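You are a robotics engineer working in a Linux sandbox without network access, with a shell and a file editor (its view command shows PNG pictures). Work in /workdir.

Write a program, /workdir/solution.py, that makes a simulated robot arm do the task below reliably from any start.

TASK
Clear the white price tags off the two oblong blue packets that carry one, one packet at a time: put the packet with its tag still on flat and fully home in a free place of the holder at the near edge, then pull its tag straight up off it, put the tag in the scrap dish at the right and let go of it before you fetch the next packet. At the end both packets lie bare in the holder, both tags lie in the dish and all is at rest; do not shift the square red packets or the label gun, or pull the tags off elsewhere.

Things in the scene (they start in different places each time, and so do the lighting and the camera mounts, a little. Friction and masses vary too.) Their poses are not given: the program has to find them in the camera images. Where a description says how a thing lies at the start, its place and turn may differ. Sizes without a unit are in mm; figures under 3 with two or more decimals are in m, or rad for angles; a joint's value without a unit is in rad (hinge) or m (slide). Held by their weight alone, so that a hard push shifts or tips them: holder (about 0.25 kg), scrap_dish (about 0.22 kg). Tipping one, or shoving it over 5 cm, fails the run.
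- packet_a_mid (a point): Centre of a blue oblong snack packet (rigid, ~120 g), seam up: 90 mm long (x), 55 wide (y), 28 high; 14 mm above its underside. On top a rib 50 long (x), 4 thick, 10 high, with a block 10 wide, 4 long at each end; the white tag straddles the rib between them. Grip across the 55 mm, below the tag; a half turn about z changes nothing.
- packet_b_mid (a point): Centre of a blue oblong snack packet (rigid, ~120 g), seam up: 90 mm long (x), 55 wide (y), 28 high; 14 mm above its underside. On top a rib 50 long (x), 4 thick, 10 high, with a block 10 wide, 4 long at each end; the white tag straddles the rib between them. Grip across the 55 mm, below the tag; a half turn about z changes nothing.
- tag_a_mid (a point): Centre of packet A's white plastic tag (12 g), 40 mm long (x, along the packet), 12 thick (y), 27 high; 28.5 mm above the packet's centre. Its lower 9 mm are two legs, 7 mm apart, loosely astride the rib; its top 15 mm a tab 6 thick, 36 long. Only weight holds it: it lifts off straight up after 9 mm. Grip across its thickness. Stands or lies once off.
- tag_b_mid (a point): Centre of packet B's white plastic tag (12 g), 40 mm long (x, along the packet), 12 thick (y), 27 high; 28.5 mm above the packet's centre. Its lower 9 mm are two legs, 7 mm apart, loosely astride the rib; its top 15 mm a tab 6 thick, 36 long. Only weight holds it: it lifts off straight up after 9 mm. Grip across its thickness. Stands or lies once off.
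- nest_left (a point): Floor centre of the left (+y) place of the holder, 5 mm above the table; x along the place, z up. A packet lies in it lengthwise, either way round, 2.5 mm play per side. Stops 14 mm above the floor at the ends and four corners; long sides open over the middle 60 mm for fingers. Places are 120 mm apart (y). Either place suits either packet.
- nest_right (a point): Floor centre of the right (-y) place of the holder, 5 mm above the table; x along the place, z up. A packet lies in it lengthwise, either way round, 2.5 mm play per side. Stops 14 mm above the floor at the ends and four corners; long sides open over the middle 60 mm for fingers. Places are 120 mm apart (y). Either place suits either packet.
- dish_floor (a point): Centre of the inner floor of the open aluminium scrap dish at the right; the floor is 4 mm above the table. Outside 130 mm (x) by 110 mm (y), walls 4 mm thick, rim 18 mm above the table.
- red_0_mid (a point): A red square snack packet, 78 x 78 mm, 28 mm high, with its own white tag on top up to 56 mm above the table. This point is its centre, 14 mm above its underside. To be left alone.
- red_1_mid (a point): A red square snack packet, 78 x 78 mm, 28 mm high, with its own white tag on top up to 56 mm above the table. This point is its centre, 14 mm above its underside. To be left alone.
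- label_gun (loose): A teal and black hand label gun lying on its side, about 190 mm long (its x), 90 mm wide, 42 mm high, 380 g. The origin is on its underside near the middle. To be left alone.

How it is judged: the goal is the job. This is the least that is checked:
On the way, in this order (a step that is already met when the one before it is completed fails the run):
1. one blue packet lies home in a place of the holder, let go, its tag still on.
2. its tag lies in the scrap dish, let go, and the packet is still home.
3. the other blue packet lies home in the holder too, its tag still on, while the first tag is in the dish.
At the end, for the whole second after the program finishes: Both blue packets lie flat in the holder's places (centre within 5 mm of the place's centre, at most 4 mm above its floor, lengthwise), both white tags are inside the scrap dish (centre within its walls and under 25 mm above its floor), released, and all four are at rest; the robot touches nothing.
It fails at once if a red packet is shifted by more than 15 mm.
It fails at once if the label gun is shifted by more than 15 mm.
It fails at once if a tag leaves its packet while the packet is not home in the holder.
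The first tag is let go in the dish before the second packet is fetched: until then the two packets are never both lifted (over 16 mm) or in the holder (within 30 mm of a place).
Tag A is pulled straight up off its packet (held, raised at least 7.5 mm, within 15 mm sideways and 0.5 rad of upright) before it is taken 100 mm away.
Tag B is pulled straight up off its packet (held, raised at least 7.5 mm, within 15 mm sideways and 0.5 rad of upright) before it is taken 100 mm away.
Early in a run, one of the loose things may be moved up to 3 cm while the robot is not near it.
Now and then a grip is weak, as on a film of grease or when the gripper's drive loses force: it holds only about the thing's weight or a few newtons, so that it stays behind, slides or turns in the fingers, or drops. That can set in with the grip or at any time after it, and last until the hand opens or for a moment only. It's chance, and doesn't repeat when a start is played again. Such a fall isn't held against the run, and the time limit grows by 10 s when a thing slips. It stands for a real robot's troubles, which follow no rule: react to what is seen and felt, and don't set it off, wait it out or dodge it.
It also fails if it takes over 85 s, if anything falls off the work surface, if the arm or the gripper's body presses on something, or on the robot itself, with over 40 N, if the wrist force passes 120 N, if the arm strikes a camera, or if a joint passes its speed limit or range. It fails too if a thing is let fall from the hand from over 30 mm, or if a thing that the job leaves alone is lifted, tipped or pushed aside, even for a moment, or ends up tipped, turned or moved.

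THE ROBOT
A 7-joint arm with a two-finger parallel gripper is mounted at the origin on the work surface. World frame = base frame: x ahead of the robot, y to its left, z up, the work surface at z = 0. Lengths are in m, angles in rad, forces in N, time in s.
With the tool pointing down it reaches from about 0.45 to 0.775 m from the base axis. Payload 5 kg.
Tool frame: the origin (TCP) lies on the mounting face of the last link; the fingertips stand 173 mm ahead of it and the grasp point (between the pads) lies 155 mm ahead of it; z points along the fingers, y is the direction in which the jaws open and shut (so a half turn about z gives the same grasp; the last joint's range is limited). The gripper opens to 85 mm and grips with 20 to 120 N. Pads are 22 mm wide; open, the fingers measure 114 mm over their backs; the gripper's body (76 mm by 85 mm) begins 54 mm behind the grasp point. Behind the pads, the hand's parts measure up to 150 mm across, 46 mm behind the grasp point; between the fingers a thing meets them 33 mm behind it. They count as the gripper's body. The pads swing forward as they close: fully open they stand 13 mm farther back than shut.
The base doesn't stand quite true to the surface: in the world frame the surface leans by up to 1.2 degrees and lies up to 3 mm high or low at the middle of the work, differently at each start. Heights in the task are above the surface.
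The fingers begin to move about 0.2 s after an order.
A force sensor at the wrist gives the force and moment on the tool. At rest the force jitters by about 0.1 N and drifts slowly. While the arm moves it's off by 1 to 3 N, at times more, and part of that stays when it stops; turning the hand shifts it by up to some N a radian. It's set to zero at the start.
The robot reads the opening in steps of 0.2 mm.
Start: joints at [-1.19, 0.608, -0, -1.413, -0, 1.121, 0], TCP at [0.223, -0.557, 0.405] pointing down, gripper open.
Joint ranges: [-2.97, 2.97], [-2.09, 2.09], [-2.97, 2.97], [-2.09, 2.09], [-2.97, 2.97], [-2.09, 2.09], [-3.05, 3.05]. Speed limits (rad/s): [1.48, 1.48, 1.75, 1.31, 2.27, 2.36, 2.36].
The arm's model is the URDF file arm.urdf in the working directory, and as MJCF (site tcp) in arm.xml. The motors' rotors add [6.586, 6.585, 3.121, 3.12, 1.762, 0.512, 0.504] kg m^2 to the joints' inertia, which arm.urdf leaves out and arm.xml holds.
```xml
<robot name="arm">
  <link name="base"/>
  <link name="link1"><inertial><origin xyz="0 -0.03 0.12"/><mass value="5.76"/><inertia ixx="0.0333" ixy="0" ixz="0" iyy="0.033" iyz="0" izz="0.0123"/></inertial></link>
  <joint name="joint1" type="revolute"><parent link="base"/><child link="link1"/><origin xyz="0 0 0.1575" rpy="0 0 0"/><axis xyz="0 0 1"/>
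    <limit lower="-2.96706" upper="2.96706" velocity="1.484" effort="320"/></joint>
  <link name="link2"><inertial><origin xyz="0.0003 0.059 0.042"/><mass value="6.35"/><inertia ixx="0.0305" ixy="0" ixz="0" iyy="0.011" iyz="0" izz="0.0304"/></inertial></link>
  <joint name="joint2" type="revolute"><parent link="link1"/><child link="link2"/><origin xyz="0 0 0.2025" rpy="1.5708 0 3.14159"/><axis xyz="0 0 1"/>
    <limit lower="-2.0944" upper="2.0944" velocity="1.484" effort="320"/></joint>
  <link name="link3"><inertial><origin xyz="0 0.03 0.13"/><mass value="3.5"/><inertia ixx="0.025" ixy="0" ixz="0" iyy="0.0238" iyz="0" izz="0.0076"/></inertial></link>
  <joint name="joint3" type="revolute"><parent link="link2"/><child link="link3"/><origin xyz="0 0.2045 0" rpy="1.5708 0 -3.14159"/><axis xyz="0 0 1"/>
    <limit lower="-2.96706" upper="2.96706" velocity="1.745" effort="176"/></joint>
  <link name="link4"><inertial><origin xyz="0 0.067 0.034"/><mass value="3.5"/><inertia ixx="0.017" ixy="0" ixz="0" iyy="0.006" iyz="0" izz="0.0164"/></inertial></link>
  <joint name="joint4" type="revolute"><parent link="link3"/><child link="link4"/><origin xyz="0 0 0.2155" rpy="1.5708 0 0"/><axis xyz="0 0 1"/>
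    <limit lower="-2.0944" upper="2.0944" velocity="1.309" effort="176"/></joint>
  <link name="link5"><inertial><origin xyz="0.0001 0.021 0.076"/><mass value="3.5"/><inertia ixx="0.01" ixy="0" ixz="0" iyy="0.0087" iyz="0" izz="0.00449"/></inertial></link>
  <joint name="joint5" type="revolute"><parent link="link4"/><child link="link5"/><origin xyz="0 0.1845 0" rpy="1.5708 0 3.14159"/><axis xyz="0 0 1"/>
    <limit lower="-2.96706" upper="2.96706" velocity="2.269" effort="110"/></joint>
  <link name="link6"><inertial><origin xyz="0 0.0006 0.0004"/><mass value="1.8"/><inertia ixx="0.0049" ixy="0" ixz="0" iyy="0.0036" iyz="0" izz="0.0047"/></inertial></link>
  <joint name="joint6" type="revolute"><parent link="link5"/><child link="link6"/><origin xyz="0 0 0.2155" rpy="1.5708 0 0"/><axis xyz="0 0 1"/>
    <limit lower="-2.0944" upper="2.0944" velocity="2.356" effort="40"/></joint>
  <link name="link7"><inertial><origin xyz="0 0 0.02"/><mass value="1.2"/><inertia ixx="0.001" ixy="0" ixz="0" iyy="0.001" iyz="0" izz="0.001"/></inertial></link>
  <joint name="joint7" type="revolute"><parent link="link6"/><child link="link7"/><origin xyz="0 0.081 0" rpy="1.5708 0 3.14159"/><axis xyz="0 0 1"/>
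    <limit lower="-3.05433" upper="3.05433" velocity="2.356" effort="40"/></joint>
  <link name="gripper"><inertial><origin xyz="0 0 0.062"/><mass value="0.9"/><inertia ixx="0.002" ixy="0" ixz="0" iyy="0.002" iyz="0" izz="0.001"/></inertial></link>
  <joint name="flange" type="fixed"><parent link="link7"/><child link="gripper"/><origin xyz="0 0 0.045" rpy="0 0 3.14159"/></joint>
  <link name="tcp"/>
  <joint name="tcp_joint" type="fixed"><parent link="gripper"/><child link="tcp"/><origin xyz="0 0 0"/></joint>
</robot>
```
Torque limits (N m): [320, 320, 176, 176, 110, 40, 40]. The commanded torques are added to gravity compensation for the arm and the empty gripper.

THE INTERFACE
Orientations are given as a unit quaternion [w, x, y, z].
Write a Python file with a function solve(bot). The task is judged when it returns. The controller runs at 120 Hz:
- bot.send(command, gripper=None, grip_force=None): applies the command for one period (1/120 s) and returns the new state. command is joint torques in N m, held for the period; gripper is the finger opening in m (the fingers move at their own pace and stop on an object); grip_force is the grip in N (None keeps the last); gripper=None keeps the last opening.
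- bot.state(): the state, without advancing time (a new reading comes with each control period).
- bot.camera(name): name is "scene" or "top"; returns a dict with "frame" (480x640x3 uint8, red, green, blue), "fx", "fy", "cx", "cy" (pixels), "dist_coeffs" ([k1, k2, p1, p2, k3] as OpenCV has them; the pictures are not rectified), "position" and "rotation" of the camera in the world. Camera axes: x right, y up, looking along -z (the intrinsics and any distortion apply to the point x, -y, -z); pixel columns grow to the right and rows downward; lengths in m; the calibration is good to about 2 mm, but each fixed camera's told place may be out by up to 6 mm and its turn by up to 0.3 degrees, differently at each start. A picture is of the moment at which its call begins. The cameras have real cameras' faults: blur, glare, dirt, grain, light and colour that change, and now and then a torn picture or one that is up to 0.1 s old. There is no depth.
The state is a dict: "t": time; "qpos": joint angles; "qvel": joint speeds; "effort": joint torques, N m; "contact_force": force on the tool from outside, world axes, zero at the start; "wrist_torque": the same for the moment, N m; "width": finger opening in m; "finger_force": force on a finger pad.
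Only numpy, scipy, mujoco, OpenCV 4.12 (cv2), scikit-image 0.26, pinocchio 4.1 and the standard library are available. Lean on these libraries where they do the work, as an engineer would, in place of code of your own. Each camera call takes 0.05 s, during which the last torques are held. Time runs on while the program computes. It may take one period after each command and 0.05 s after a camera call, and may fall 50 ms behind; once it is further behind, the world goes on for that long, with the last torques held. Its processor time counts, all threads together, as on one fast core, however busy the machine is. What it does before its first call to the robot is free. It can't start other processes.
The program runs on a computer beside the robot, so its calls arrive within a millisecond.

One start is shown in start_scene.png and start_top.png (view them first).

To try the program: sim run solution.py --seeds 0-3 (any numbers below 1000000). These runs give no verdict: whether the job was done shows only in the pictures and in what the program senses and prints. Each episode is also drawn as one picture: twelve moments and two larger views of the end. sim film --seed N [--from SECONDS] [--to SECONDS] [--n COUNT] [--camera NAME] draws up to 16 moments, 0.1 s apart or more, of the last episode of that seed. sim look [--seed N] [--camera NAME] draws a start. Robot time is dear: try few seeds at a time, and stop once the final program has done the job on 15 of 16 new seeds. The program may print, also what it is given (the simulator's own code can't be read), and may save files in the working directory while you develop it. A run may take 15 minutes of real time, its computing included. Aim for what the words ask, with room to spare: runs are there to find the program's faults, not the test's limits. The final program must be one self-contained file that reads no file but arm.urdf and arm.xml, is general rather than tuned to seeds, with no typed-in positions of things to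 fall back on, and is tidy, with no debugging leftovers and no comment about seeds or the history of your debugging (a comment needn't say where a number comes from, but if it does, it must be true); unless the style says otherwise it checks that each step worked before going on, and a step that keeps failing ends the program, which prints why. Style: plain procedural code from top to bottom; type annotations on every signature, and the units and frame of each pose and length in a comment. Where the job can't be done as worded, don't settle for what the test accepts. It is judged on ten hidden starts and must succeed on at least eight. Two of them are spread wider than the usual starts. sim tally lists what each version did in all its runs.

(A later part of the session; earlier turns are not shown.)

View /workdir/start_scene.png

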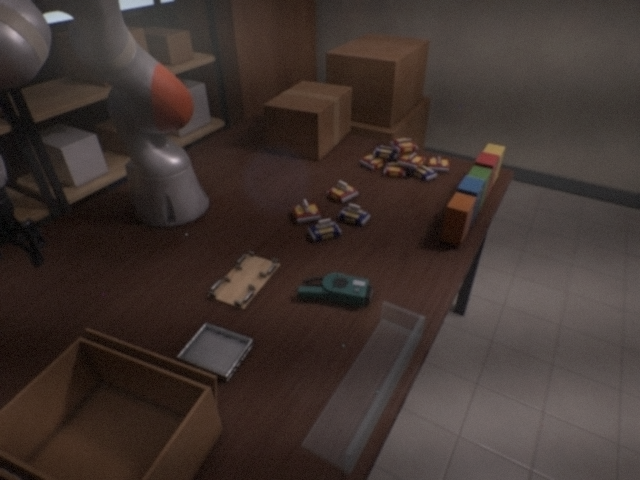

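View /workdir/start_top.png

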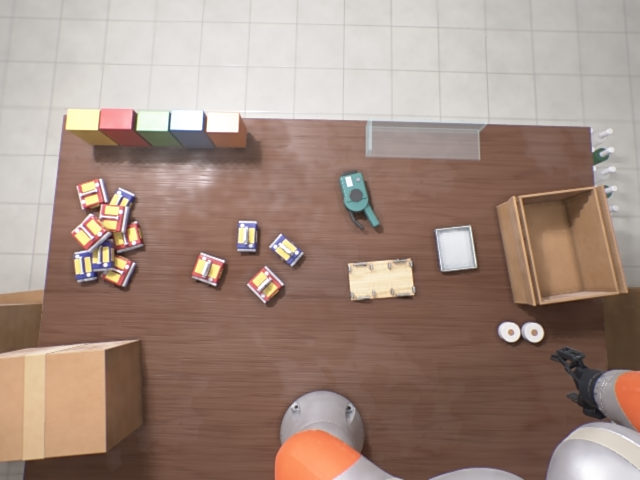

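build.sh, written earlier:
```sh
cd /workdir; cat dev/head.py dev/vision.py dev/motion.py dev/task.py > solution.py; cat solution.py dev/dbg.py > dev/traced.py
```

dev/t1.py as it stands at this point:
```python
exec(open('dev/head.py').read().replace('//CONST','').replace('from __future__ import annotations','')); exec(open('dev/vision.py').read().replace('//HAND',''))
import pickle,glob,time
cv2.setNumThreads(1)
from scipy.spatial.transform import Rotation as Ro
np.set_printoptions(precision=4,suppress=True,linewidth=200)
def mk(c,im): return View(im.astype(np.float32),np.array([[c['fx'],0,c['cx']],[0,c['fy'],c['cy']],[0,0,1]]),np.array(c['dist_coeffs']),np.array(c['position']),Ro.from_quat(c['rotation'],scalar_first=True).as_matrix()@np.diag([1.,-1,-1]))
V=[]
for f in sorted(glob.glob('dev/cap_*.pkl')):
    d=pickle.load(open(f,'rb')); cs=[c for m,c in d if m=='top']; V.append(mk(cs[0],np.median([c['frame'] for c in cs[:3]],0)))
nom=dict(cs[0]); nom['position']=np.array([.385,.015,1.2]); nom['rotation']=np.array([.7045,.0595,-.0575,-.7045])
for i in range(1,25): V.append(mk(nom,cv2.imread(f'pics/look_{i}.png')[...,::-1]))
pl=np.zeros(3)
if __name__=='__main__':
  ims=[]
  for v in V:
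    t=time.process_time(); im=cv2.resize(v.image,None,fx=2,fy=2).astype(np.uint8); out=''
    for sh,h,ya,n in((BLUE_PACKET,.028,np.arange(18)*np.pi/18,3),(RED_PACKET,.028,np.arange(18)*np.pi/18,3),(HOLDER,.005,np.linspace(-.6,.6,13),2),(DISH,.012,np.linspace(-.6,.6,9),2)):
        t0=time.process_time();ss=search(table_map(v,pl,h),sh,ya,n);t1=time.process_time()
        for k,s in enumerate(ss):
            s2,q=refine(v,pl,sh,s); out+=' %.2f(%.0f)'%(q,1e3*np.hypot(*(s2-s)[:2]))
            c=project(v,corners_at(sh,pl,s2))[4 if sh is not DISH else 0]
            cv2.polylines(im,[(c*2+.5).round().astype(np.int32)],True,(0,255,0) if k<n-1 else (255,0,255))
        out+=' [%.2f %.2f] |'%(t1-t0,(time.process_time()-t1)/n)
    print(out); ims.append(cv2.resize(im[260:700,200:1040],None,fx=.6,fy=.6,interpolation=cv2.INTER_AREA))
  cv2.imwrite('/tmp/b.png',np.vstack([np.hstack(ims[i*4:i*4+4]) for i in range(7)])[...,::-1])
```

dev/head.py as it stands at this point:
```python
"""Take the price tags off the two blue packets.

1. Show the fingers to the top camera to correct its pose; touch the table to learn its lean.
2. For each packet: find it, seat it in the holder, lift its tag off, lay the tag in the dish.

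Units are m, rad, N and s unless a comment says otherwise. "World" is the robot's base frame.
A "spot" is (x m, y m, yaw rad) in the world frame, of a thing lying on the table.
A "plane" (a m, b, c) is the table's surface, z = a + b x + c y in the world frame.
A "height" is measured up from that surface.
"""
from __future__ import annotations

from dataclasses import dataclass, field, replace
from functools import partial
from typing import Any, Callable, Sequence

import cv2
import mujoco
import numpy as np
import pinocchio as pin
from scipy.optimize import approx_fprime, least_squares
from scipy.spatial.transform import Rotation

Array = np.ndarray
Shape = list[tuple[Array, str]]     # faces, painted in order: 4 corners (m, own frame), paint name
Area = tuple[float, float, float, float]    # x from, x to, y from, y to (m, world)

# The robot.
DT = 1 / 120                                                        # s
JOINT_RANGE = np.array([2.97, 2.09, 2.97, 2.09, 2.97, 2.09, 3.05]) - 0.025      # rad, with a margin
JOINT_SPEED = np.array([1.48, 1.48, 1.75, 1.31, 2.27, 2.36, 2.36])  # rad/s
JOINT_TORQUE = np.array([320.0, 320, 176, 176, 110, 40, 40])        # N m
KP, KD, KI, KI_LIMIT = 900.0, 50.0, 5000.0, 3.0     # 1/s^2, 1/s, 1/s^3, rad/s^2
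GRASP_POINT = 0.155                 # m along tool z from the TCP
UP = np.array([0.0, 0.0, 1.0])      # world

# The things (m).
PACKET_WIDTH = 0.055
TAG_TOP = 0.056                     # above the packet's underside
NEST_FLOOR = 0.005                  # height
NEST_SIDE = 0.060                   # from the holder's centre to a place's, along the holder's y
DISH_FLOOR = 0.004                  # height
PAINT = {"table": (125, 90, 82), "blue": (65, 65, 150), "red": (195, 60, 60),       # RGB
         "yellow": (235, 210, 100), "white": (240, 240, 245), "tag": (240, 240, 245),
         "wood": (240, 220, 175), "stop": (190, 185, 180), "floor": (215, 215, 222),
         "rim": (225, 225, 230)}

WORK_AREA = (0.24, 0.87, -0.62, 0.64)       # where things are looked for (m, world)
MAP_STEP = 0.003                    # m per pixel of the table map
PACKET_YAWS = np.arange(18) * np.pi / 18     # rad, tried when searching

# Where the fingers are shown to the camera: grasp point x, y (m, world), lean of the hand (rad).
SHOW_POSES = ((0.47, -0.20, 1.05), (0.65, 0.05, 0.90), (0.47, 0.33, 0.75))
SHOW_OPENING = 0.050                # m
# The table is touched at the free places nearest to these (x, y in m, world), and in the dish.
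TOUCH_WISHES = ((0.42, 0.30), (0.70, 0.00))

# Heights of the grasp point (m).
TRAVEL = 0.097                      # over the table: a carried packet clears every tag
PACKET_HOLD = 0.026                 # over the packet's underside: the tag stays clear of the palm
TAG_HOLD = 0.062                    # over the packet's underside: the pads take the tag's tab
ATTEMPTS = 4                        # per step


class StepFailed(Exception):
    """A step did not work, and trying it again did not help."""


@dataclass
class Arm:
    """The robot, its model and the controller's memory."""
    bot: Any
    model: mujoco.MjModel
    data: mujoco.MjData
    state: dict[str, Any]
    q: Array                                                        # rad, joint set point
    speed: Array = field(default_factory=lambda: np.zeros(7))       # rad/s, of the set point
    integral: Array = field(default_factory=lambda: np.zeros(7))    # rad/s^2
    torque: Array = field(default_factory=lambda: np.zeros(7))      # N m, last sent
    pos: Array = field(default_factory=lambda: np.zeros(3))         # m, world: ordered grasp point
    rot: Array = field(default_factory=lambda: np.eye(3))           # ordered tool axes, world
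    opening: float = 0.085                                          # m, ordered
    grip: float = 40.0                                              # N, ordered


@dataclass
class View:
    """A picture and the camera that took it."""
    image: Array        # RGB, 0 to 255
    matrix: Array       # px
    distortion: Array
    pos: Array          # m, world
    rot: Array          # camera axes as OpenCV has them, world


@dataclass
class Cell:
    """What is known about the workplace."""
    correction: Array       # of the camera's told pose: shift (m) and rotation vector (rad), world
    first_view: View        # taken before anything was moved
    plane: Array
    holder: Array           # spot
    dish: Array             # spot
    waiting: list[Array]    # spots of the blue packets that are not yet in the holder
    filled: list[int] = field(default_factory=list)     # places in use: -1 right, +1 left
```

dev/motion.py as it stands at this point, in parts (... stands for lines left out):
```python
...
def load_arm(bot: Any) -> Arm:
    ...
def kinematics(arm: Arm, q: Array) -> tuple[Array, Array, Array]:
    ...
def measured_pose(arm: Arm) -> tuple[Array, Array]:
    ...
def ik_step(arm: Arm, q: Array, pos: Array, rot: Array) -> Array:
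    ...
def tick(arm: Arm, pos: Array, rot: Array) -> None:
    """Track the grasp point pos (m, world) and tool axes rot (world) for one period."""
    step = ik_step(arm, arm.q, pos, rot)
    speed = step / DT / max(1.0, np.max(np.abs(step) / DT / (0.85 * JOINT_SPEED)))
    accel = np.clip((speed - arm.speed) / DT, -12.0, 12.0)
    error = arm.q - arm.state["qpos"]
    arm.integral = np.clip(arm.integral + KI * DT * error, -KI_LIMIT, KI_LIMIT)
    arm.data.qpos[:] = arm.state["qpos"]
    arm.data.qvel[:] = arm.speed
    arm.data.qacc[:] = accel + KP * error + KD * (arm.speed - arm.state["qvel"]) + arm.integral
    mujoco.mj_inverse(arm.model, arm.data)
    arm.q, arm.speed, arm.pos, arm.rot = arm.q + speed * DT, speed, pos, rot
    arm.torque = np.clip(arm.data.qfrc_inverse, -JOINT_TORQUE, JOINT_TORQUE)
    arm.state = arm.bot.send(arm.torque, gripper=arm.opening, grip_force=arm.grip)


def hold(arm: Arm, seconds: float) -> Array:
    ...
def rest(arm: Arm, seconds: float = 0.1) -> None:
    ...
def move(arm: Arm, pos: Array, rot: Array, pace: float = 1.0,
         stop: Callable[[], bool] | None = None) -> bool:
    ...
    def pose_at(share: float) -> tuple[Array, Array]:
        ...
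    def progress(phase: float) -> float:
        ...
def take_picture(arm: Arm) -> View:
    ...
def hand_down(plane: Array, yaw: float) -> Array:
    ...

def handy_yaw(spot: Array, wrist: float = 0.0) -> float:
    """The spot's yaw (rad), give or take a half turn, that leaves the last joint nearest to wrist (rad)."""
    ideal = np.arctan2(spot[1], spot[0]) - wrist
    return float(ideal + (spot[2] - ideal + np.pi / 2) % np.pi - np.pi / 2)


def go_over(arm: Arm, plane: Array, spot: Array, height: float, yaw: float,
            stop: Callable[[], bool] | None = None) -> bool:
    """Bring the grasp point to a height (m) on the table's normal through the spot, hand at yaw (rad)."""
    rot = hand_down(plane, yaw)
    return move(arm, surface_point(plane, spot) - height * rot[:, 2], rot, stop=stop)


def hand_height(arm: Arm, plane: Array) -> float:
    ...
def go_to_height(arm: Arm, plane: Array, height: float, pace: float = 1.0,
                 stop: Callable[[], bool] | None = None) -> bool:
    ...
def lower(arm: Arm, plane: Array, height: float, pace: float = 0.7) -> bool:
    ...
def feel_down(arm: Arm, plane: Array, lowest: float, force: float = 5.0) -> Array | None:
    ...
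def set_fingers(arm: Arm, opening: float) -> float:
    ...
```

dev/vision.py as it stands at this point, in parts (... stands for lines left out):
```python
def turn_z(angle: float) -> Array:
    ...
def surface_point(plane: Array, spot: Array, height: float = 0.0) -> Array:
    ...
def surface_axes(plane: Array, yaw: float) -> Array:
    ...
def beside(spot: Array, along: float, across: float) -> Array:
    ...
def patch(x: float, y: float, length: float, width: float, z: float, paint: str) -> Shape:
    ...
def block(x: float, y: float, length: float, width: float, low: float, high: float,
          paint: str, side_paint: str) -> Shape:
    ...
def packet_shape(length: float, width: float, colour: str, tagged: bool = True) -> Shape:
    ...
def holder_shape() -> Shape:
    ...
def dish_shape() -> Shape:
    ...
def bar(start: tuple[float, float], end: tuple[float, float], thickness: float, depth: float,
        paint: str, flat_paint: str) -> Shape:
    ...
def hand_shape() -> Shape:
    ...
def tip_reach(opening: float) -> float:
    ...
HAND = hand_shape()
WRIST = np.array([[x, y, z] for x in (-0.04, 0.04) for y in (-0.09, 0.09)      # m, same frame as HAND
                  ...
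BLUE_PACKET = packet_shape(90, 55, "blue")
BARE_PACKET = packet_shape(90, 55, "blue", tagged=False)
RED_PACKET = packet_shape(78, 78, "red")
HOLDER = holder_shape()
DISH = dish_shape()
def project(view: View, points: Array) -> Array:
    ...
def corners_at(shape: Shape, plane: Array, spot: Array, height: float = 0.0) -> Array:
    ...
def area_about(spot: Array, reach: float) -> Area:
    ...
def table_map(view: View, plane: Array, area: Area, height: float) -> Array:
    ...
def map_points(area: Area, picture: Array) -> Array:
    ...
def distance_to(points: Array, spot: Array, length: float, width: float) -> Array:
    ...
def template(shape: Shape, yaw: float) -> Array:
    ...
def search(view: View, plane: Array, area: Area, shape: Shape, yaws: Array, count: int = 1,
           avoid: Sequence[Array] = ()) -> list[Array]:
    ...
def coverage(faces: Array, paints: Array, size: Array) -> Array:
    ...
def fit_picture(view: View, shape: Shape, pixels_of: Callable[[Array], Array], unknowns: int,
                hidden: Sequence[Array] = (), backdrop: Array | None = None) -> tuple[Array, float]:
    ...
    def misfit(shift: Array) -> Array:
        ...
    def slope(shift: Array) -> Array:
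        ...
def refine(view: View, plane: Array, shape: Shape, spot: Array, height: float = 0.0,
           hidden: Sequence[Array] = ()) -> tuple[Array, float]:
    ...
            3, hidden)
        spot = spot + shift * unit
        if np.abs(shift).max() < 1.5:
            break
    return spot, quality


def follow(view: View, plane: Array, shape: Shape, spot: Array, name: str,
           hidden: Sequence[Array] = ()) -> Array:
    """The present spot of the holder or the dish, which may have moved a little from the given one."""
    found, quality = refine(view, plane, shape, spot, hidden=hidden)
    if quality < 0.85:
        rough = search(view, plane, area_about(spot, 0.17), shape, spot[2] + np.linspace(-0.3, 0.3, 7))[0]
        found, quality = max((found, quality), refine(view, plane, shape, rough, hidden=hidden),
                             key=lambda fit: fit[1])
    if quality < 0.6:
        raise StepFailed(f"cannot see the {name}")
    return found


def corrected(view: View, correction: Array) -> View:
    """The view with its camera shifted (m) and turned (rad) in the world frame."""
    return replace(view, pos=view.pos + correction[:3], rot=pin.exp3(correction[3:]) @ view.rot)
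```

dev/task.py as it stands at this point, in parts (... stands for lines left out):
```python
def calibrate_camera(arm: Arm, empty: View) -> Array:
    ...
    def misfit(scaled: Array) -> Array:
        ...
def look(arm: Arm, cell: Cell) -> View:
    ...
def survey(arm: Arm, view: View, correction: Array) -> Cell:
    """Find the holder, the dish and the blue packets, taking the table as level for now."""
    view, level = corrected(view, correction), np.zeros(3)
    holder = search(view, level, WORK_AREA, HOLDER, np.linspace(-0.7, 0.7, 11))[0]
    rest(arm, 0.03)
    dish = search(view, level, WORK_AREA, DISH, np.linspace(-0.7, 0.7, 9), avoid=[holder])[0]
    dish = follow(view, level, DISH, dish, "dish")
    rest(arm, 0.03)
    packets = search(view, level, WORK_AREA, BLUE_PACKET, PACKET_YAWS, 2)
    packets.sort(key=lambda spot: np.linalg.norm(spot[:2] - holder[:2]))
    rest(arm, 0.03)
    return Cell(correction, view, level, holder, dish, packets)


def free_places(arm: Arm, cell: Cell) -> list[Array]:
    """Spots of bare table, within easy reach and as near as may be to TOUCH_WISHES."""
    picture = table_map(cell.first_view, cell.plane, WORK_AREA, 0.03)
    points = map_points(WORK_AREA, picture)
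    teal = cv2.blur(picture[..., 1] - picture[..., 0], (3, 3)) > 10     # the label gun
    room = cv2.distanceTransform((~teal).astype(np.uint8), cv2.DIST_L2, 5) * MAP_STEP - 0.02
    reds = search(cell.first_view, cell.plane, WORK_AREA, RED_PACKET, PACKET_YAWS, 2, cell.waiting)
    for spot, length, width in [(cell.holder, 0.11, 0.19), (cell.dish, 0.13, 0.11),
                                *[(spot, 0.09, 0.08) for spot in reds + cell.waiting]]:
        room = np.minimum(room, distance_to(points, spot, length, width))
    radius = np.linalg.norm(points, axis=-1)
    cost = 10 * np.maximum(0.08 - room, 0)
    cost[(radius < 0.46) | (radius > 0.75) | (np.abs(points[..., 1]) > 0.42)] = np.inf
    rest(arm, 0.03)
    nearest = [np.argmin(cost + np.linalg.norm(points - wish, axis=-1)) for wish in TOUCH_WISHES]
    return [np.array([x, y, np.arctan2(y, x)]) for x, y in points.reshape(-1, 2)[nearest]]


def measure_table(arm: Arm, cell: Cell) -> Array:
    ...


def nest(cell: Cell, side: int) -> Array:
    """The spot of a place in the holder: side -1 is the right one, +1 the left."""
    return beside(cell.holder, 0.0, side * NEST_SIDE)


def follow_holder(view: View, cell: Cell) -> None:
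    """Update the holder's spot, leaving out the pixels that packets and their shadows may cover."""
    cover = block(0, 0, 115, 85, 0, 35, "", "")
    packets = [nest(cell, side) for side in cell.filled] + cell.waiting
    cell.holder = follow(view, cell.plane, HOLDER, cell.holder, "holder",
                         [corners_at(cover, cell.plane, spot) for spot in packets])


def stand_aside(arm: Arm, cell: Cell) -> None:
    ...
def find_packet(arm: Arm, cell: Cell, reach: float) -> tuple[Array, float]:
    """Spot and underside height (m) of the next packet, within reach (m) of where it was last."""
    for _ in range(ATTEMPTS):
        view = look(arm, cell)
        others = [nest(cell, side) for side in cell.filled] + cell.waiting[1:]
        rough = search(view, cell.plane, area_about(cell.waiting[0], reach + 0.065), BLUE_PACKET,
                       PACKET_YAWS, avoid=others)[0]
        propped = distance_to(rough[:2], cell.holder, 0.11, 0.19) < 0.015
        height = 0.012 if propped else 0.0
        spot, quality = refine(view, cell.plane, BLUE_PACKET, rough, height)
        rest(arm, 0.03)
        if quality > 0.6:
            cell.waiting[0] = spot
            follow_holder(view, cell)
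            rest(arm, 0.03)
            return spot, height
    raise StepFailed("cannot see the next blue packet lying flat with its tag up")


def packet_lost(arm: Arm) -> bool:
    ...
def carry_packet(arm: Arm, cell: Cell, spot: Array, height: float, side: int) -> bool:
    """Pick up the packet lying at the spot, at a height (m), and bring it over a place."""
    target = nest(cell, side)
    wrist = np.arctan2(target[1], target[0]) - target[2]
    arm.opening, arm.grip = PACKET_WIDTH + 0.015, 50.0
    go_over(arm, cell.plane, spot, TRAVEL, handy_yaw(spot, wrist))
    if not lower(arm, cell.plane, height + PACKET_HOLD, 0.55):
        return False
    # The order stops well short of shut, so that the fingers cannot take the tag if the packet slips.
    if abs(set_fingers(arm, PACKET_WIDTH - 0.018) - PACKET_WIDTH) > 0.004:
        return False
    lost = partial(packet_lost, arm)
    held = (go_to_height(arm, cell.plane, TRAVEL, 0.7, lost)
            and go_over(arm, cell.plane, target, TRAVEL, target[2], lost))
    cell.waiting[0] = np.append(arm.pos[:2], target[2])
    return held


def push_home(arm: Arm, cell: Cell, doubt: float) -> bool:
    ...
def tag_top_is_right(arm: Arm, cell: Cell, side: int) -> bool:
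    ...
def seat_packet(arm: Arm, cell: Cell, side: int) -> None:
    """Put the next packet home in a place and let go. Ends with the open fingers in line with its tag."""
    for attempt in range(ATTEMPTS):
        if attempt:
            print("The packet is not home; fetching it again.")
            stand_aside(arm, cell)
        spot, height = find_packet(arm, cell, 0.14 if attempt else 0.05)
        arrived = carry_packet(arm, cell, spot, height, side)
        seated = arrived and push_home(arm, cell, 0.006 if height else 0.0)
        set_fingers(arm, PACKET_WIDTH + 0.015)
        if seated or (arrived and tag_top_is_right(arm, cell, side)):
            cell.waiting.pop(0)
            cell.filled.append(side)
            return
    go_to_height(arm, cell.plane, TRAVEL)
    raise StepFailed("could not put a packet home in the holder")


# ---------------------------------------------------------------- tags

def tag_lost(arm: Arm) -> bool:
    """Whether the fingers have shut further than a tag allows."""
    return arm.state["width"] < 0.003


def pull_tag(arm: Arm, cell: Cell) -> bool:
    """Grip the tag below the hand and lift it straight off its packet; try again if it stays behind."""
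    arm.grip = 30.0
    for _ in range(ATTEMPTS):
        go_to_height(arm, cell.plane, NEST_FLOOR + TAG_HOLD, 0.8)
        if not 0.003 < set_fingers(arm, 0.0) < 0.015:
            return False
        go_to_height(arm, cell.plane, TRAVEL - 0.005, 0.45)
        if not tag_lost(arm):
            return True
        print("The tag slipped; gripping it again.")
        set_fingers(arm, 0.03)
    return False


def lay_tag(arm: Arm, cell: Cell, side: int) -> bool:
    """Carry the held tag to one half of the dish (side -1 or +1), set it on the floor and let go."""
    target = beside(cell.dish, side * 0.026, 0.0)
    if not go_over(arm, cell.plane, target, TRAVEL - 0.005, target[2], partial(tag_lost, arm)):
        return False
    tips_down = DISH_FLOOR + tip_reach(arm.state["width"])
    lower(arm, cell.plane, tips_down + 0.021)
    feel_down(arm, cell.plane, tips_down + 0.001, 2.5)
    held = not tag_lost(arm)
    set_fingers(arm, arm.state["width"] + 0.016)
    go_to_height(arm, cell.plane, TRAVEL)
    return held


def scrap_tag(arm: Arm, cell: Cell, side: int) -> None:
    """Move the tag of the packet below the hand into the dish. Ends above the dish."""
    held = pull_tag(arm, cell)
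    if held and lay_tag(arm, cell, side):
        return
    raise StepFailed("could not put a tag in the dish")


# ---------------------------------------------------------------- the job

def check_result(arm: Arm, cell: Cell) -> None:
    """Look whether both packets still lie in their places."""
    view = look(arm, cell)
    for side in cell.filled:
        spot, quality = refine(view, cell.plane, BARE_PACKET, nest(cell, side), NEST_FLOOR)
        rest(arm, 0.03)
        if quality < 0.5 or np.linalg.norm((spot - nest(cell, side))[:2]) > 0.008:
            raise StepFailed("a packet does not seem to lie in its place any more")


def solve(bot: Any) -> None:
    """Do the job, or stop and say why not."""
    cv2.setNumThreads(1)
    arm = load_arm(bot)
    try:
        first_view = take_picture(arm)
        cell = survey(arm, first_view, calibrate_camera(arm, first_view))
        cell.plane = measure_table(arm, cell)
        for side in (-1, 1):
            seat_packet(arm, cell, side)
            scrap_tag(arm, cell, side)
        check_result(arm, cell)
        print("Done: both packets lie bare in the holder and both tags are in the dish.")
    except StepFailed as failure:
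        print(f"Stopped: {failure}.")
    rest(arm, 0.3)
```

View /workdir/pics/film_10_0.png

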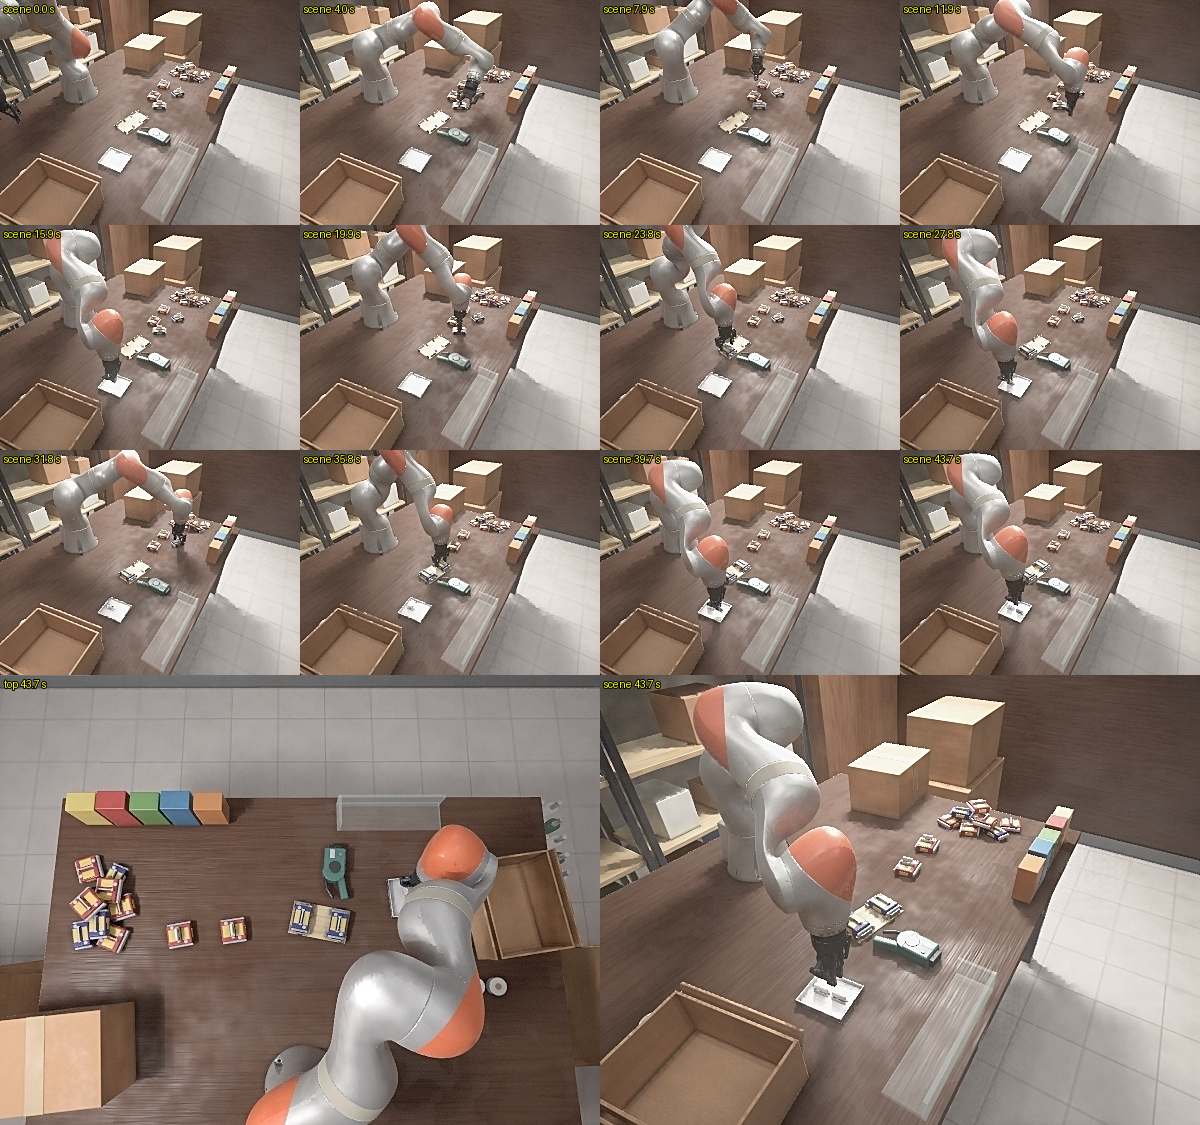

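```bash
cd /workdir; python3 - <<'E'
def sub(f,*pairs):
    s=open(f).read()
    for a,b in pairs:
        assert s.count(a)==1,(f,a,s.count(a)); s=s.replace(a,b)
    open(f,'w').write(s)
def between(f,a,b,new):
    s=open(f).read(); i=s.index(a); j=s.index(b,i); open(f,'w').write(s[:i]+new+s[j:])
sub('dev/head.py',("from functools import partial\n",""),
('''    opening: float = 0.085 ''','''    held_at: Array = field(default_factory=lambda: np.zeros(3))     # m, world: where it last held a thing
    opening: float = 0.085 '''),
("    first_view: View        # taken before anything was moved\n","    overview: View          # the latest picture with the arm out of the way\n"))
sub('dev/motion.py',('''grip_force=arm.grip)
''','''grip_force=arm.grip)
    if arm.state["width"] > arm.opening + 0.003:
        arm.held_at = pos
'''),
('''def go_over(arm: Arm, plane: Array, spot: Array, height: float, yaw: float,
            stop: Callable[[], bool] | None = None) -> bool:''','''def go_over(arm: Arm, plane: Array, spot: Array, height: float, yaw: float) -> None:'''),
("    return move(arm, surface_point(plane, spot) - height * rot[:, 2], rot, stop=stop)","    move(arm, surface_point(plane, spot) - height * rot[:, 2], rot)"))
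between('dev/vision.py','def follow(','def corrected','''def follow(view: View, plane: Array, shape: Shape, spot: Array,
           hidden: Sequence[Array] = ()) -> tuple[Array, float]:
    """Like refine, for the holder or the dish, which may have been moved by a few centimetres."""
    fits = [refine(view, plane, shape, spot, hidden=hidden)]
    if fits[0][1] < 0.88:
        rough = search(view, plane, area_about(spot, 0.17), shape, spot[2] + np.linspace(-0.3, 0.3, 7))[0]
        fits.append(refine(view, plane, shape, rough, hidden=hidden))
    return max(fits, key=lambda fit: fit[1])


''')
t='dev/task.py'
between(t,'    holder = search(view','    packets = search','''    holder = search(view, level, WORK_AREA, HOLDER, np.linspace(-0.7, 0.7, 11))[0]
    holder, holder_quality = refine(view, level, HOLDER, holder)
    rest(arm, 0.03)
    dish = search(view, level, WORK_AREA, DISH, np.linspace(-0.7, 0.7, 9), avoid=[holder])[0]
    dish, dish_quality = refine(view, level, DISH, dish)
    rest(arm, 0.03)
    if min(holder_quality, dish_quality) < 0.6:
        raise StepFailed("cannot see the holder and the dish")
''')
s=open(t).read().replace('cell.first_view','cell.overview');open(t,'w').write(s)
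between(t,'def follow_holder','# ------','''def follow_fixtures(arm: Arm, cell: Cell, view: View) -> None:
    """Update the spots of the holder and the dish, if they are seen well."""
    cover = block(0, 0, 115, 85, 0, 35, "", "")     # a packet and its shadow
    packets = [corners_at(cover, cell.plane, spot) for spot in seated(cell) + cell.waiting]
    holder, quality = follow(view, cell.plane, HOLDER, cell.holder, packets)
    if quality > 0.75:
        cell.holder = holder
    rest(arm, 0.03)
    dish, quality = follow(view, cell.plane, DISH, cell.dish)
    if quality > 0.75:
        cell.dish = dish
    rest(arm, 0.03)


def stand_aside(arm: Arm, cell: Cell) -> None:
    """Lift the hand and swing it past the dish, out of the camera's way."""
    go_to_height(arm, cell.plane, TRAVEL)
    azimuth = np.arctan2(cell.dish[1], cell.dish[0]) - 0.3
    go_over(arm, cell.plane, turn_z(azimuth) @ [0.5, 0.0, 0.0], 0.25, azimuth)


''')
sub(t,('''def follow_fixtures''','''def seated(cell: Cell) -> list[Array]:
    """The spots of the packets in the holder."""
    return [nest(cell, side) for side in cell.filled]


def follow_fixtures'''),
('''        view = look(arm, cell)
        others = [nest(cell, side) for side in cell.filled] + cell.waiting[1:]
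''','''        view = cell.overview = look(arm, cell)
'''),("avoid=others","avoid=seated(cell) + cell.waiting[1:]"),
('''            follow_holder(view, cell)
            rest(arm, 0.03)
''','''            follow_fixtures(arm, cell, view)
'''),
('''    lost = partial(packet_lost, arm)
    held = (go_to_height(arm, cell.plane, TRAVEL, 0.7, lost)
            and go_over(arm, cell.plane, target, TRAVEL, target[2], lost))
    cell.waiting[0] = np.append(arm.pos[:2], target[2])
    return held
''','''    go_to_height(arm, cell.plane, TRAVEL, 0.7)
    if not packet_lost(arm):
        go_over(arm, cell.plane, target, TRAVEL, target[2])
    cell.waiting[0] = np.append(arm.held_at[:2], target[2])
    return not packet_lost(arm)
'''),
('''            stand_aside(arm, cell)
        spot''','''        stand_aside(arm, cell)
        spot'''),
("        seated = arrived and","        felt_home = arrived and"),("if seated or","if felt_home or"),
("    view = look(arm, cell)\n    for side in cell.filled:","    stand_aside(arm, cell)\n    view = look(arm, cell)\n    for side in cell.filled:"))
between(t,'def pull_tag','# ---------------------------------------------------------------- the job','''def pull_tag(arm: Arm, cell: Cell) -> bool:
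    """Grip the tag below the hand and lift it straight off its packet; try again if it stays behind."""
    arm.grip = 30.0
    go_to_height(arm, cell.plane, NEST_FLOOR + TAG_HOLD)
    for _ in range(ATTEMPTS):
        if set_fingers(arm, 0.0) > 0.015 or tag_lost(arm):
            break
        go_to_height(arm, cell.plane, TRAVEL, 0.45)
        if not tag_lost(arm):
            return True
        print("The tag slipped; gripping it again.")
        set_fingers(arm, 0.04)
        if not lower(arm, cell.plane, NEST_FLOOR + TAG_HOLD, 0.5):
            break
    set_fingers(arm, 0.04)
    return False


def lay_tag(arm: Arm, cell: Cell, side: int) -> bool:
    """Carry the held tag to one half of the dish (side -1 or +1), set it on the floor and let go."""
    target = beside(cell.dish, side * 0.026, 0.0)
    go_over(arm, cell.plane, target, TRAVEL, target[2])
    if tag_lost(arm):
        return False
    tips_down = DISH_FLOOR + tip_reach(arm.state["width"])
    lower(arm, cell.plane, tips_down + 0.021)
    feel_down(arm, cell.plane, tips_down + 0.001, 2.5)
    held = not tag_lost(arm)
    set_fingers(arm, arm.state["width"] + 0.016)
    return held


def find_stray_tag(arm: Arm, cell: Cell, near: Array) -> tuple[Array, float] | None:
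    """Spot and width (m) of a white patch that has appeared near a point (m, world), if any."""
    area = area_about(near, 0.15)
    now, before = (table_map(view, cell.plane, area, 0.02).min(axis=2)
                   for view in (look(arm, cell), cell.overview))
    points = map_points(area, now)
    before = before * np.median(now / (before + 1))
    on_packet = distance_to(points, seated(cell)[-1], 0.094, 0.059) == 0
    if on_packet.any():
        before[on_packet] = np.median(now[on_packet])
    gain = now - before
    whiter = gain > np.maximum(12, 0.45 * (np.percentile(now, 99.5) - before))
    whiter = cv2.morphologyEx(whiter.astype(np.uint8), cv2.MORPH_OPEN, np.ones((3, 3), np.uint8))
    count, labels = cv2.connectedComponents(whiter, connectivity=4)
    patches = [labels == label for label in range(1, count)]
    patches = [mask for mask in patches if 250e-6 < mask.sum() * MAP_STEP ** 2 < 2500e-6]     # m^2
    rest(arm, 0.03)
    if not patches:
        return None
    pixels = points[max(patches, key=lambda mask: gain[mask].sum())]
    spread, axes = np.linalg.eigh(np.cov(pixels.T))
    return (np.append(pixels.mean(axis=0), np.arctan2(axes[1, 1], axes[0, 1])),
            float(np.sqrt(12 * spread[0])))


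def highest_under(cell: Cell, spot: Array, length: float, width: float) -> float:
    """Height (m) of the highest known thing within a rectangle (m) lying at the spot."""
    outline = corners_at(patch(0, 0, 1000 * length, 1000 * width, 0, ""), cell.plane, spot)[0]
    highest = 0.0
    for shape, at, height in [(HOLDER, cell.holder, 0.0), (DISH, cell.dish, 0.0),
                              *[(BARE_PACKET, packet, NEST_FLOOR) for packet in seated(cell)]]:
        for (own, paint), face in zip(shape, corners_at(shape, cell.plane, at)):
            if paint in PAINT and cv2.intersectConvexConvex(np.float32(1000 * outline[:, :2]),
                                                            np.float32(1000 * face[:, :2]))[0] > 0:
                highest = max(highest, height + own[0, 2])
    return highest


def pick_stray_tag(arm: Arm, cell: Cell, spot: Array, width: float) -> bool:
    """Pick up a tag of a width (m) at the spot, from the side where the fingers can get lowest."""
    grips = []      # height of what is under the fingers (m), spot, size of the tag between them (m)
    for along in (0.0, 0.008, -0.008):
        for turn, size in ((0.0, min(width, 0.027)), (np.pi / 2, 0.040)):
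            grip = beside(spot + [0.0, 0.0, turn], along, 0.0)
            ground = max(highest_under(cell, beside(grip, 0.0, side * (size / 2 + 0.009)), 0.024, 0.014)
                         for side in (-1, 1))
            grips.append((ground, grip, size))
    ground, grip, size = min(grips, key=lambda option: option[0])
    rest(arm, 0.03)
    arm.opening = size + 0.014
    go_over(arm, cell.plane, grip, TRAVEL, handy_yaw(grip))
    level = ground + tip_reach(arm.opening)
    lower(arm, cell.plane, level + 0.016)
    feel_down(arm, cell.plane, level - 0.002, 3.0)
    swing = tip_reach(size - 0.01) - tip_reach(arm.opening)
    go_to_height(arm, cell.plane, hand_height(arm, cell.plane) + swing + 0.001)
    set_fingers(arm, 0.0)
    go_to_height(arm, cell.plane, TRAVEL, 0.6)
    return not tag_lost(arm)


def scrap_tag(arm: Arm, cell: Cell, side: int) -> None:
    """Move the tag of the packet below the hand into the dish, picking it up again if it drops."""
    held = pull_tag(arm, cell)
    for _ in range(ATTEMPTS):
        if held and lay_tag(arm, cell, side):
            return
        print("The tag was dropped; looking for it.")
        dropped_at = arm.held_at
        stand_aside(arm, cell)
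        stray = find_stray_tag(arm, cell, dropped_at)
        if distance_to(stray[0][:2] if stray else dropped_at[:2], cell.dish, 0.122, 0.102) == 0:
            print("It fell into the dish.")
            return
        held = stray is not None and pick_stray_tag(arm, cell, *stray)
    raise StepFailed("could not get a dropped tag into the dish")


''')
E
sh dev/build.sh; rm dev/log_*; time sim run dev/traced.py --seeds 1-4; tail -n 60 dev/log_*.txt | cut -c1-170
```

```text
seed 1: ran (49.73 s, 1.84 s of it while the program computed)
  peaks (forces smoothed over 0.04 s; joint_speed as a share of its limit): {'wrist_N': 16.84, 'joint_speed': 0.79}
  printed:
    Done: both packets lie bare in the holder and both tags are in the dish.
    key 3928602
seed 2: ran (49.53 s, 1.73 s of it while the program computed)
  peaks (forces smoothed over 0.04 s; joint_speed as a share of its limit): {'wrist_N': 22.36, 'joint_speed': 0.85}
  printed:
    Done: both packets lie bare in the holder and both tags are in the dish.
    key 3800669
seed 3: ran (52.12 s, 1.65 s of it while the program computed)
  peaks (forces smoothed over 0.04 s; joint_speed as a share of its limit): {'wrist_N': 22.3, 'joint_speed': 0.85}
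  printed:
    Done: both packets lie bare in the holder and both tags are in the dish.
    key 3733893
seed 4: ran (48.83 s, 1.7 s of it while the program computed)
  peaks (forces smoothed over 0.04 s; joint_speed as a share of its limit): {'wrist_N': 20.13, 'joint_speed': 0.82}
  printed:
    Done: both packets lie bare in the holder and both tags are in the dish.
    key 3881705
seed 1 drawn, picture: /workdir/pics/film_14_1.png
seed 2 drawn, picture: /workdir/pics/film_14_2.png
seed 3 drawn, picture: /workdir/pics/film_14_3.png
seed 4 drawn, picture: /workdir/pics/film_14_4.png
4 run
==> dev/log_3733893.txt <==
      hand [ 1.0388 -0.6171] 0.61
      hand [0.0802 0.3015] 0.88
      hand [-0.0616  0.2159] 0.83
  5.9 calibrate_camera [-0.0004  0.0018 -0.0005  0.0013  0.0004 -0.0008]
  5.9 refine (65, ([ 0.4444, -0.1998,  0.0239]), 0.95, 'd', ([0.0004, 0.0002, 0.0239]))
  6.2 refine (21, ([ 0.5008, -0.3999, -0.1393]), 0.96, 'd', ([-0.0002,  0.0041,  0.0357]))
  7.2 survey (([ 0.4444, -0.1998,  0.0239]), ([ 0.5008, -0.3999, -0.1393]), [([0.585 , 0.394 , 0.1745]), ([0.423 , 0.463 , 2.4435])])
  7.5 free_places [([0.417 , 0.316 , 0.6485]), ([0.699 , 0.013 , 0.0186])]
  9.9 feel_down (([-0.4105, -0.8257,  6.3087, -0.181 ,  0.0644, -0.0003]), 'h 0.0147', ([0.417 , 0.316 , 0.0146]))
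 12.9 feel_down (([-0.7832,  0.1011,  5.2407,  0.0108,  0.12  , -0.0003]), 'h 0.0186', ([0.699 , 0.013 , 0.0183]))
 16.0 feel_down (([-0.4244,  0.2934,  5.8524,  0.075 ,  0.0398, -0.0024]), 'h 0.0163', ([ 0.5008, -0.3999,  0.0161]))
 16.5 measure_table [-0.0134  0.0196  0.0057]
 17.9 refine (25, ([0.5838, 0.391 , 0.248 ]), 0.8, 'd', ([-0.0002, -0.002 ,  0.0734]))
 18.5 refine (65, ([ 0.4245, -0.2012,  0.034 ]), 0.94, 'd', ([-0.0199, -0.0013,  0.0101]))
 18.9 refine (21, ([ 0.502 , -0.4017, -0.1415]), 0.96, 'd', ([ 0.0012, -0.0018, -0.0022]))
 23.2 set_fingers (0.053823, 54.2)
 25.9 carry_packet True
 27.2 feel_down (([-0.4978, -0.3544,  5.9488,  0.0146, -0.1913,  0.0057]), 'h 0.0368', ([ 0.4258, -0.2613,  0.03  ]))
 28.0 feel_down (([-1.0787,  0.2745,  7.2829,  0.0628,  0.1903, -0.0061]), 'h 0.0313', ([ 0.4232, -0.2625,  0.0245]))
 28.0 push_home True
 28.4 set_fingers (0.069993, 0.0)
 29.5 set_fingers (0.004851, 34.2)
 30.2 pull_tag True
 32.1 feel_down (([-0.1535,  0.127 ,  2.1957,  0.001 ,  0.0294,  0.0033]), 'h 0.0371', ([ 0.4755, -0.3982,  0.0306]))
 32.5 set_fingers (0.02079, 0.0)
 32.5 lay_tag True
 34.1 refine (25, ([0.4201, 0.4594, 2.4439]), 0.85, 'd', ([-0.0019, -0.0026,  0.0004]))
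 34.8 refine (65, ([ 0.4242, -0.2019,  0.0258]), 0.95, 'd', ([-0.0003, -0.0008, -0.0082]))
 35.0 refine (21, ([ 0.5013, -0.402 , -0.1397]), 0.94, 'd', ([-0.0007, -0.0003,  0.0017]))
 39.2 set_fingers (0.053823, 53.9)
 41.2 carry_packet True
 42.7 feel_down (([-1.9556,  0.9233, 12.4443,  0.0761,  0.3391,  0.0055]), 'h 0.0313', ([ 0.422 , -0.1421,  0.0251]))
 42.7 push_home True
 43.1 set_fingers (0.069993, 0.0)
 44.2 set_fingers (0.004851, 34.3)
 44.9 pull_tag True
 47.5 feel_down (([-0.0576,  0.2384,  2.7262,  0.0366,  0.0246, -0.007 ]), 'h 0.0371', ([ 0.5264, -0.4058,  0.0316]))
 47.9 set_fingers (0.02079, 0.0)
 47.9 lay_tag True
 49.7 refine (15, ([ 0.4263, -0.262 ,  0.0556]), 0.76, 'd', ([ 0.0005, -0.0001,  0.0298]))
 50.3 refine (15, ([ 0.4239, -0.141 ,  0.0347]), 0.63, 'd', ([0.0012, 0.0009, 0.0089]))

==> dev/log_3800669.txt <==
      hand [-0.5376 -2.6099] 0.41
      hand [-0.0008  0.1166] 0.89
      hand [-0.0137  0.2358] 0.88
  6.0 calibrate_camera [-0.0034 -0.0007 -0.0013 -0.0005  0.0029 -0.001 ]
  6.0 refine (65, ([ 0.4461, -0.0169, -0.1668]), 0.95, 'd', ([-0.0009,  0.0001, -0.0268]))
  6.3 refine (21, ([ 0.5834, -0.3454, -0.1873]), 0.93, 'd', ([-0.0016, -0.0014, -0.0123]))
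  7.3 survey (([ 0.4461, -0.0169, -0.1668]), ([ 0.5834, -0.3454, -0.1873]), [([0.474 , 0.22  , 1.7453]), ([0.681, 0.136, 0.   ])])
  7.6 free_places [([0.384 , 0.325 , 0.7024]), ([0.627 , 0.016 , 0.0255])]
  9.8 feel_down (([-0.3196,  0.0671,  4.2846, -0.0236,  0.0912,  0.0038]), 'h 0.0214', ([0.384 , 0.325 , 0.0213]))
 12.5 feel_down (([-0.3641,  0.0996,  2.8724,  0.072 ,  0.0476, -0.0022]), 'h 0.0180', ([0.627 , 0.016 , 0.0178]))
 15.4 feel_down (([-0.5835,  0.6077,  5.5289,  0.1273,  0.0984, -0.001 ]), 'h 0.0168', ([ 0.5834, -0.3454,  0.0166]))
 15.9 measure_table [-0.0025  0.0032  0.0138]
 17.4 refine (25, ([0.4714, 0.2181, 1.6585]), 0.94, 'd', ([-0.0016, -0.0009, -0.0869]))
 18.1 refine (65, ([ 0.4461, -0.0169, -0.1668]), 0.94, 'd', ([0., 0., 0.]))
 18.3 refine (21, ([ 0.5945, -0.3205, -0.1823]), 0.91, 'd', ([0.011, 0.025, 0.005]))
 21.9 set_fingers (0.053823, 54.4)
 23.6 carry_packet True
 25.1 feel_down (([-1.7512, -0.0282, 13.0747,  0.062 ,  0.3346,  0.0028]), 'h 0.0313', ([ 0.436 , -0.0765,  0.029 ]))
 25.1 push_home True
 25.5 set_fingers (0.069993, 0.0)
 26.6 set_fingers (0.004851, 34.2)
 27.4 pull_tag True
 29.9 feel_down (([-0.2944, -0.0288,  2.5835, -0.0068,  0.0313,  0.001 ]), 'h 0.0371', ([ 0.5688, -0.3163,  0.032 ]))
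 30.3 set_fingers (0.02079, 0.0)
 30.3 lay_tag True
 31.9 refine (25, ([ 0.6807,  0.1331, -0.0092]), 0.9, 'd', ([ 0.0007, -0.0019, -0.0092]))
 32.6 refine (65, ([ 0.4461, -0.0162, -0.17  ]), 0.94, 'd', ([-0.    ,  0.0007, -0.0032]))
 32.8 refine (21, ([ 0.594 , -0.3203, -0.1814]), 0.88, 'd', ([-0.0005,  0.0002,  0.0009]))
 36.1 set_fingers (0.053823, 54.1)
 38.4 carry_packet True
 39.8 feel_down (([-1.5181, -0.3026, 10.3615, -0.0974,  0.3027,  0.0001]), 'h 0.0313', ([0.4561, 0.0425, 0.0307]))
 39.8 push_home True
 40.3 set_fingers (0.069993, 0.0)
 41.4 set_fingers (0.004851, 34.3)
 42.1 pull_tag True
 45.0 feel_down (([-0.8376,  0.3189,  7.7921,  0.1056,  0.1633,  0.0052]), 'h 0.0348', ([ 0.6195, -0.3255,  0.0295]))
 45.4 set_fingers (0.021021, 0.0)
 45.4 lay_tag True
 47.5 refine (15, ([ 0.4371, -0.0764, -0.1495]), 0.64, 'd', ([ 0.0012, -0.001 ,  0.0205]))
 47.6 refine (15, ([ 0.4575,  0.0428, -0.1567]), 0.63, 'd', ([ 0.0013, -0.0001,  0.0133]))

==> dev/log_3881705.txt <==
      hand [-0.8268  1.3894] 0.62
      hand [0.6538 0.0884] 0.87
      hand [ 0.3561 -0.6559] 0.91
  6.0 calibrate_camera [ 0.0012 -0.0007  0.0045 -0.0003 -0.0015  0.0018]
  6.0 refine (65, ([ 0.494 , -0.0232, -0.1766]), 0.92, 'd', ([-0.004 , -0.0002, -0.0366]))
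  6.3 refine (21, ([ 0.4913, -0.4237, -0.1323]), 0.95, 'd', ([-0.0007,  0.0013,  0.0427]))
  7.2 survey (([ 0.494 , -0.0232, -0.1766]), ([ 0.4913, -0.4237, -0.1323]), [([0.585, 0.124, 0.   ]), ([0.675 , 0.217 , 2.0944])])
  7.5 free_places [([0.378 , 0.289 , 0.6527]), ([0.666, 0.028, 0.042])]
  9.7 feel_down (([-0.781 , -1.2002,  9.7742, -0.2508,  0.2452, -0.0013]), 'h 0.0228', ([0.378 , 0.289 , 0.0226]))
 12.7 feel_down (([-1.0957,  0.0685,  6.0133, -0.0216,  0.2333, -0.0028]), 'h 0.0203', ([0.666 , 0.028 , 0.0201]))
 15.5 feel_down (([-0.5747,  0.4455,  5.4398,  0.0506,  0.1256,  0.0023]), 'h 0.0280', ([ 0.4913, -0.4237,  0.0278]))
 15.9 measure_table [ 0.0101 -0.0118 -0.0036]
 17.3 refine (25, ([0.5844, 0.1243, 0.0367]), 0.93, 'd', ([ 0.0004, -0.0017,  0.0367]))
 17.9 refine (65, ([ 0.4859, -0.0069, -0.179 ]), 0.93, 'd', ([-0.0082,  0.0163, -0.0024]))
 18.3 refine (21, ([ 0.491 , -0.4214, -0.1264]), 0.95, 'd', ([-0.0003,  0.0023,  0.0059]))
 21.7 set_fingers (0.053823, 53.9)
 23.2 carry_packet True
 24.6 feel_down (([-1.5234,  0.5928, 11.391 ,  0.0303,  0.3499, -0.0012]), 'h 0.0314', ([ 0.4756, -0.0658,  0.0358]))
 24.6 push_home True
 25.1 set_fingers (0.069993, 0.0)
 26.2 set_fingers (0.004851, 34.3)
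 26.8 pull_tag True
 29.0 feel_down (([-0.1764,  0.0613,  1.64  , -0.0113,  0.0181, -0.0084]), 'h 0.0371', ([ 0.4657, -0.418 ,  0.0431]))
 29.4 set_fingers (0.02079, 0.0)
 29.4 lay_tag True
 31.1 refine (25, ([0.6757, 0.2184, 2.1716]), 0.92, 'd', ([-0.0013, -0.0006, -0.0973]))
 31.8 refine (65, ([ 0.4854, -0.0066, -0.1796]), 0.93, 'd', ([-0.0005,  0.0003, -0.0006]))
 32.0 refine (21, ([ 0.4908, -0.4215, -0.1267]), 0.94, 'd', ([-0.0002, -0.0001, -0.0004]))
 35.9 set_fingers (0.053823, 54.3)
 38.2 carry_packet True
 39.6 feel_down (([-0.859 , -0.3547, 11.3703, -0.0412,  0.2248,  0.022 ]), 'h 0.0314', ([0.4965, 0.0526, 0.0351]))
 39.6 push_home True
 40.1 set_fingers (0.069993, 0.0)
 41.1 set_fingers (0.004851, 34.2)
 41.8 pull_tag True
 44.3 feel_down (([-0.2847,  0.2247,  1.3827,  0.0178,  0.0091, -0.0027]), 'h 0.0371', ([ 0.517 , -0.4246,  0.0425]))
 44.8 set_fingers (0.02079, 0.0)
 44.8 lay_tag True
 46.5 refine (15, ([ 0.4745, -0.0674, -0.1725]), 0.62, 'd', ([-0.0001, -0.0018,  0.0071]))
 47.1 refine (15, ([ 0.4945,  0.0516, -0.184 ]), 0.67, 'd', ([-0.0016, -0.0009, -0.0044]))

==> dev/log_3928602.txt <==
      hand [-3.4501  0.5758] 0.88
      hand [0.2295 1.2571] 0.94
      hand [ 0.0855 -0.0919] 0.92
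  6.5 calibrate_camera [ 0.0009 -0.0045  0.003  -0.0038 -0.0021 -0.0043]
  6.5 refine (65, ([ 0.479 , -0.0594,  0.1776]), 0.97, 'd', ([-0.001 , -0.0004,  0.0376]))
  6.8 refine (21, ([ 0.5699, -0.2787, -0.037 ]), 0.98, 'd', ([-0.0001,  0.0023, -0.037 ]))
  7.8 survey (([ 0.479 , -0.0594,  0.1776]), ([ 0.5699, -0.2787, -0.037 ]), [([0.639 , 0.04  , 0.5236]), ([0.666 , 0.235 , 2.7925])])
  8.0 free_places [([0.363 , 0.292 , 0.6774]), ([0.741, 0.115, 0.154])]
 10.3 feel_down (([-0.6436, -0.5469,  8.742 , -0.1309,  0.2389,  0.0023]), 'h 0.0215', ([0.363 , 0.292 , 0.0213]))
 14.3 feel_down (([-0.1131,  0.1279,  2.2349,  0.0157,  0.028 , -0.0007]), 'h 0.0155', ([0.741 , 0.115 , 0.0153]))
 17.1 feel_down (([-0.1758, -0.156 ,  4.1498, -0.0127,  0.0668,  0.0103]), 'h 0.0228', ([ 0.5699, -0.2787,  0.0226]))
 17.6 measure_table [ 0.0096 -0.0165 -0.0011]
 18.9 refine (25, ([0.6407, 0.0386, 0.5965]), 0.93, 'd', ([-0.0003, -0.0004,  0.0729]))
 19.5 refine (65, ([ 0.47  , -0.0778,  0.1768]), 0.97, 'd', ([-0.0089, -0.0184, -0.0007]))
 20.0 refine (21, ([ 0.5699, -0.2787, -0.0369]), 0.98, 'd', ([ 0.    , -0.    ,  0.0001]))
 22.9 set_fingers (0.053823, 54.6)
 24.6 carry_packet True
 26.0 feel_down (([-0.4272,  0.1623,  2.8998, -0.0323,  0.0731, -0.0083]), 'h 0.0314', ([ 0.4811, -0.1368,  0.0332]))
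 26.0 push_home True
 26.4 set_fingers (0.069993, 0.0)
 27.5 set_fingers (0.004851, 34.2)
 28.2 pull_tag True
 30.0 feel_down (([-0.1547, -0.0411,  1.1354, -0.014 ,  0.0103, -0.0034]), 'h 0.0371', ([ 0.5445, -0.2777,  0.038 ]))
 30.5 set_fingers (0.02079, 0.0)
 30.5 lay_tag True
 32.1 refine (25, ([0.6665, 0.2332, 2.7133]), 0.9, 'd', ([-0.0015, -0.0008, -0.0792]))
 32.7 refine (65, ([ 0.4699, -0.0769,  0.1782]), 0.98, 'd', ([-0.0001,  0.0009,  0.0014]))
 33.0 refine (21, ([ 0.5699, -0.2787, -0.0369]), 0.98, 'd', ([0., 0., 0.]))
 36.5 set_fingers (0.053823, 54.7)
 38.9 carry_packet True
 40.5 feel_down (([-0.6525,  0.1081,  7.6058,  0.0821,  0.1634, -0.01  ]), 'h 0.0314', ([ 0.4598, -0.0178,  0.0334]))
 40.5 push_home True
 41.0 set_fingers (0.069993, 0.0)
 42.1 set_fingers (0.004851, 34.3)
 42.8 pull_tag True
 45.2 feel_down (([-0.067 ,  0.0028,  1.1421, -0.0158, -0.0142,  0.0031]), 'h 0.0370', ([ 0.5965, -0.2796,  0.0371]))
 45.6 set_fingers (0.02079, 0.0)
 45.6 lay_tag True
 47.4 refine (15, ([ 0.4813, -0.1359,  0.1692]), 0.76, 'd', ([ 0.0008, -0.    , -0.009 ]))
 47.9 refine (15, ([ 0.4586, -0.0154,  0.189 ]), 0.66, 'd', ([-0.0006,  0.0024,  0.0108]))

real	0m52.028s
user	0m0.015s
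sys	0m0.015s
```

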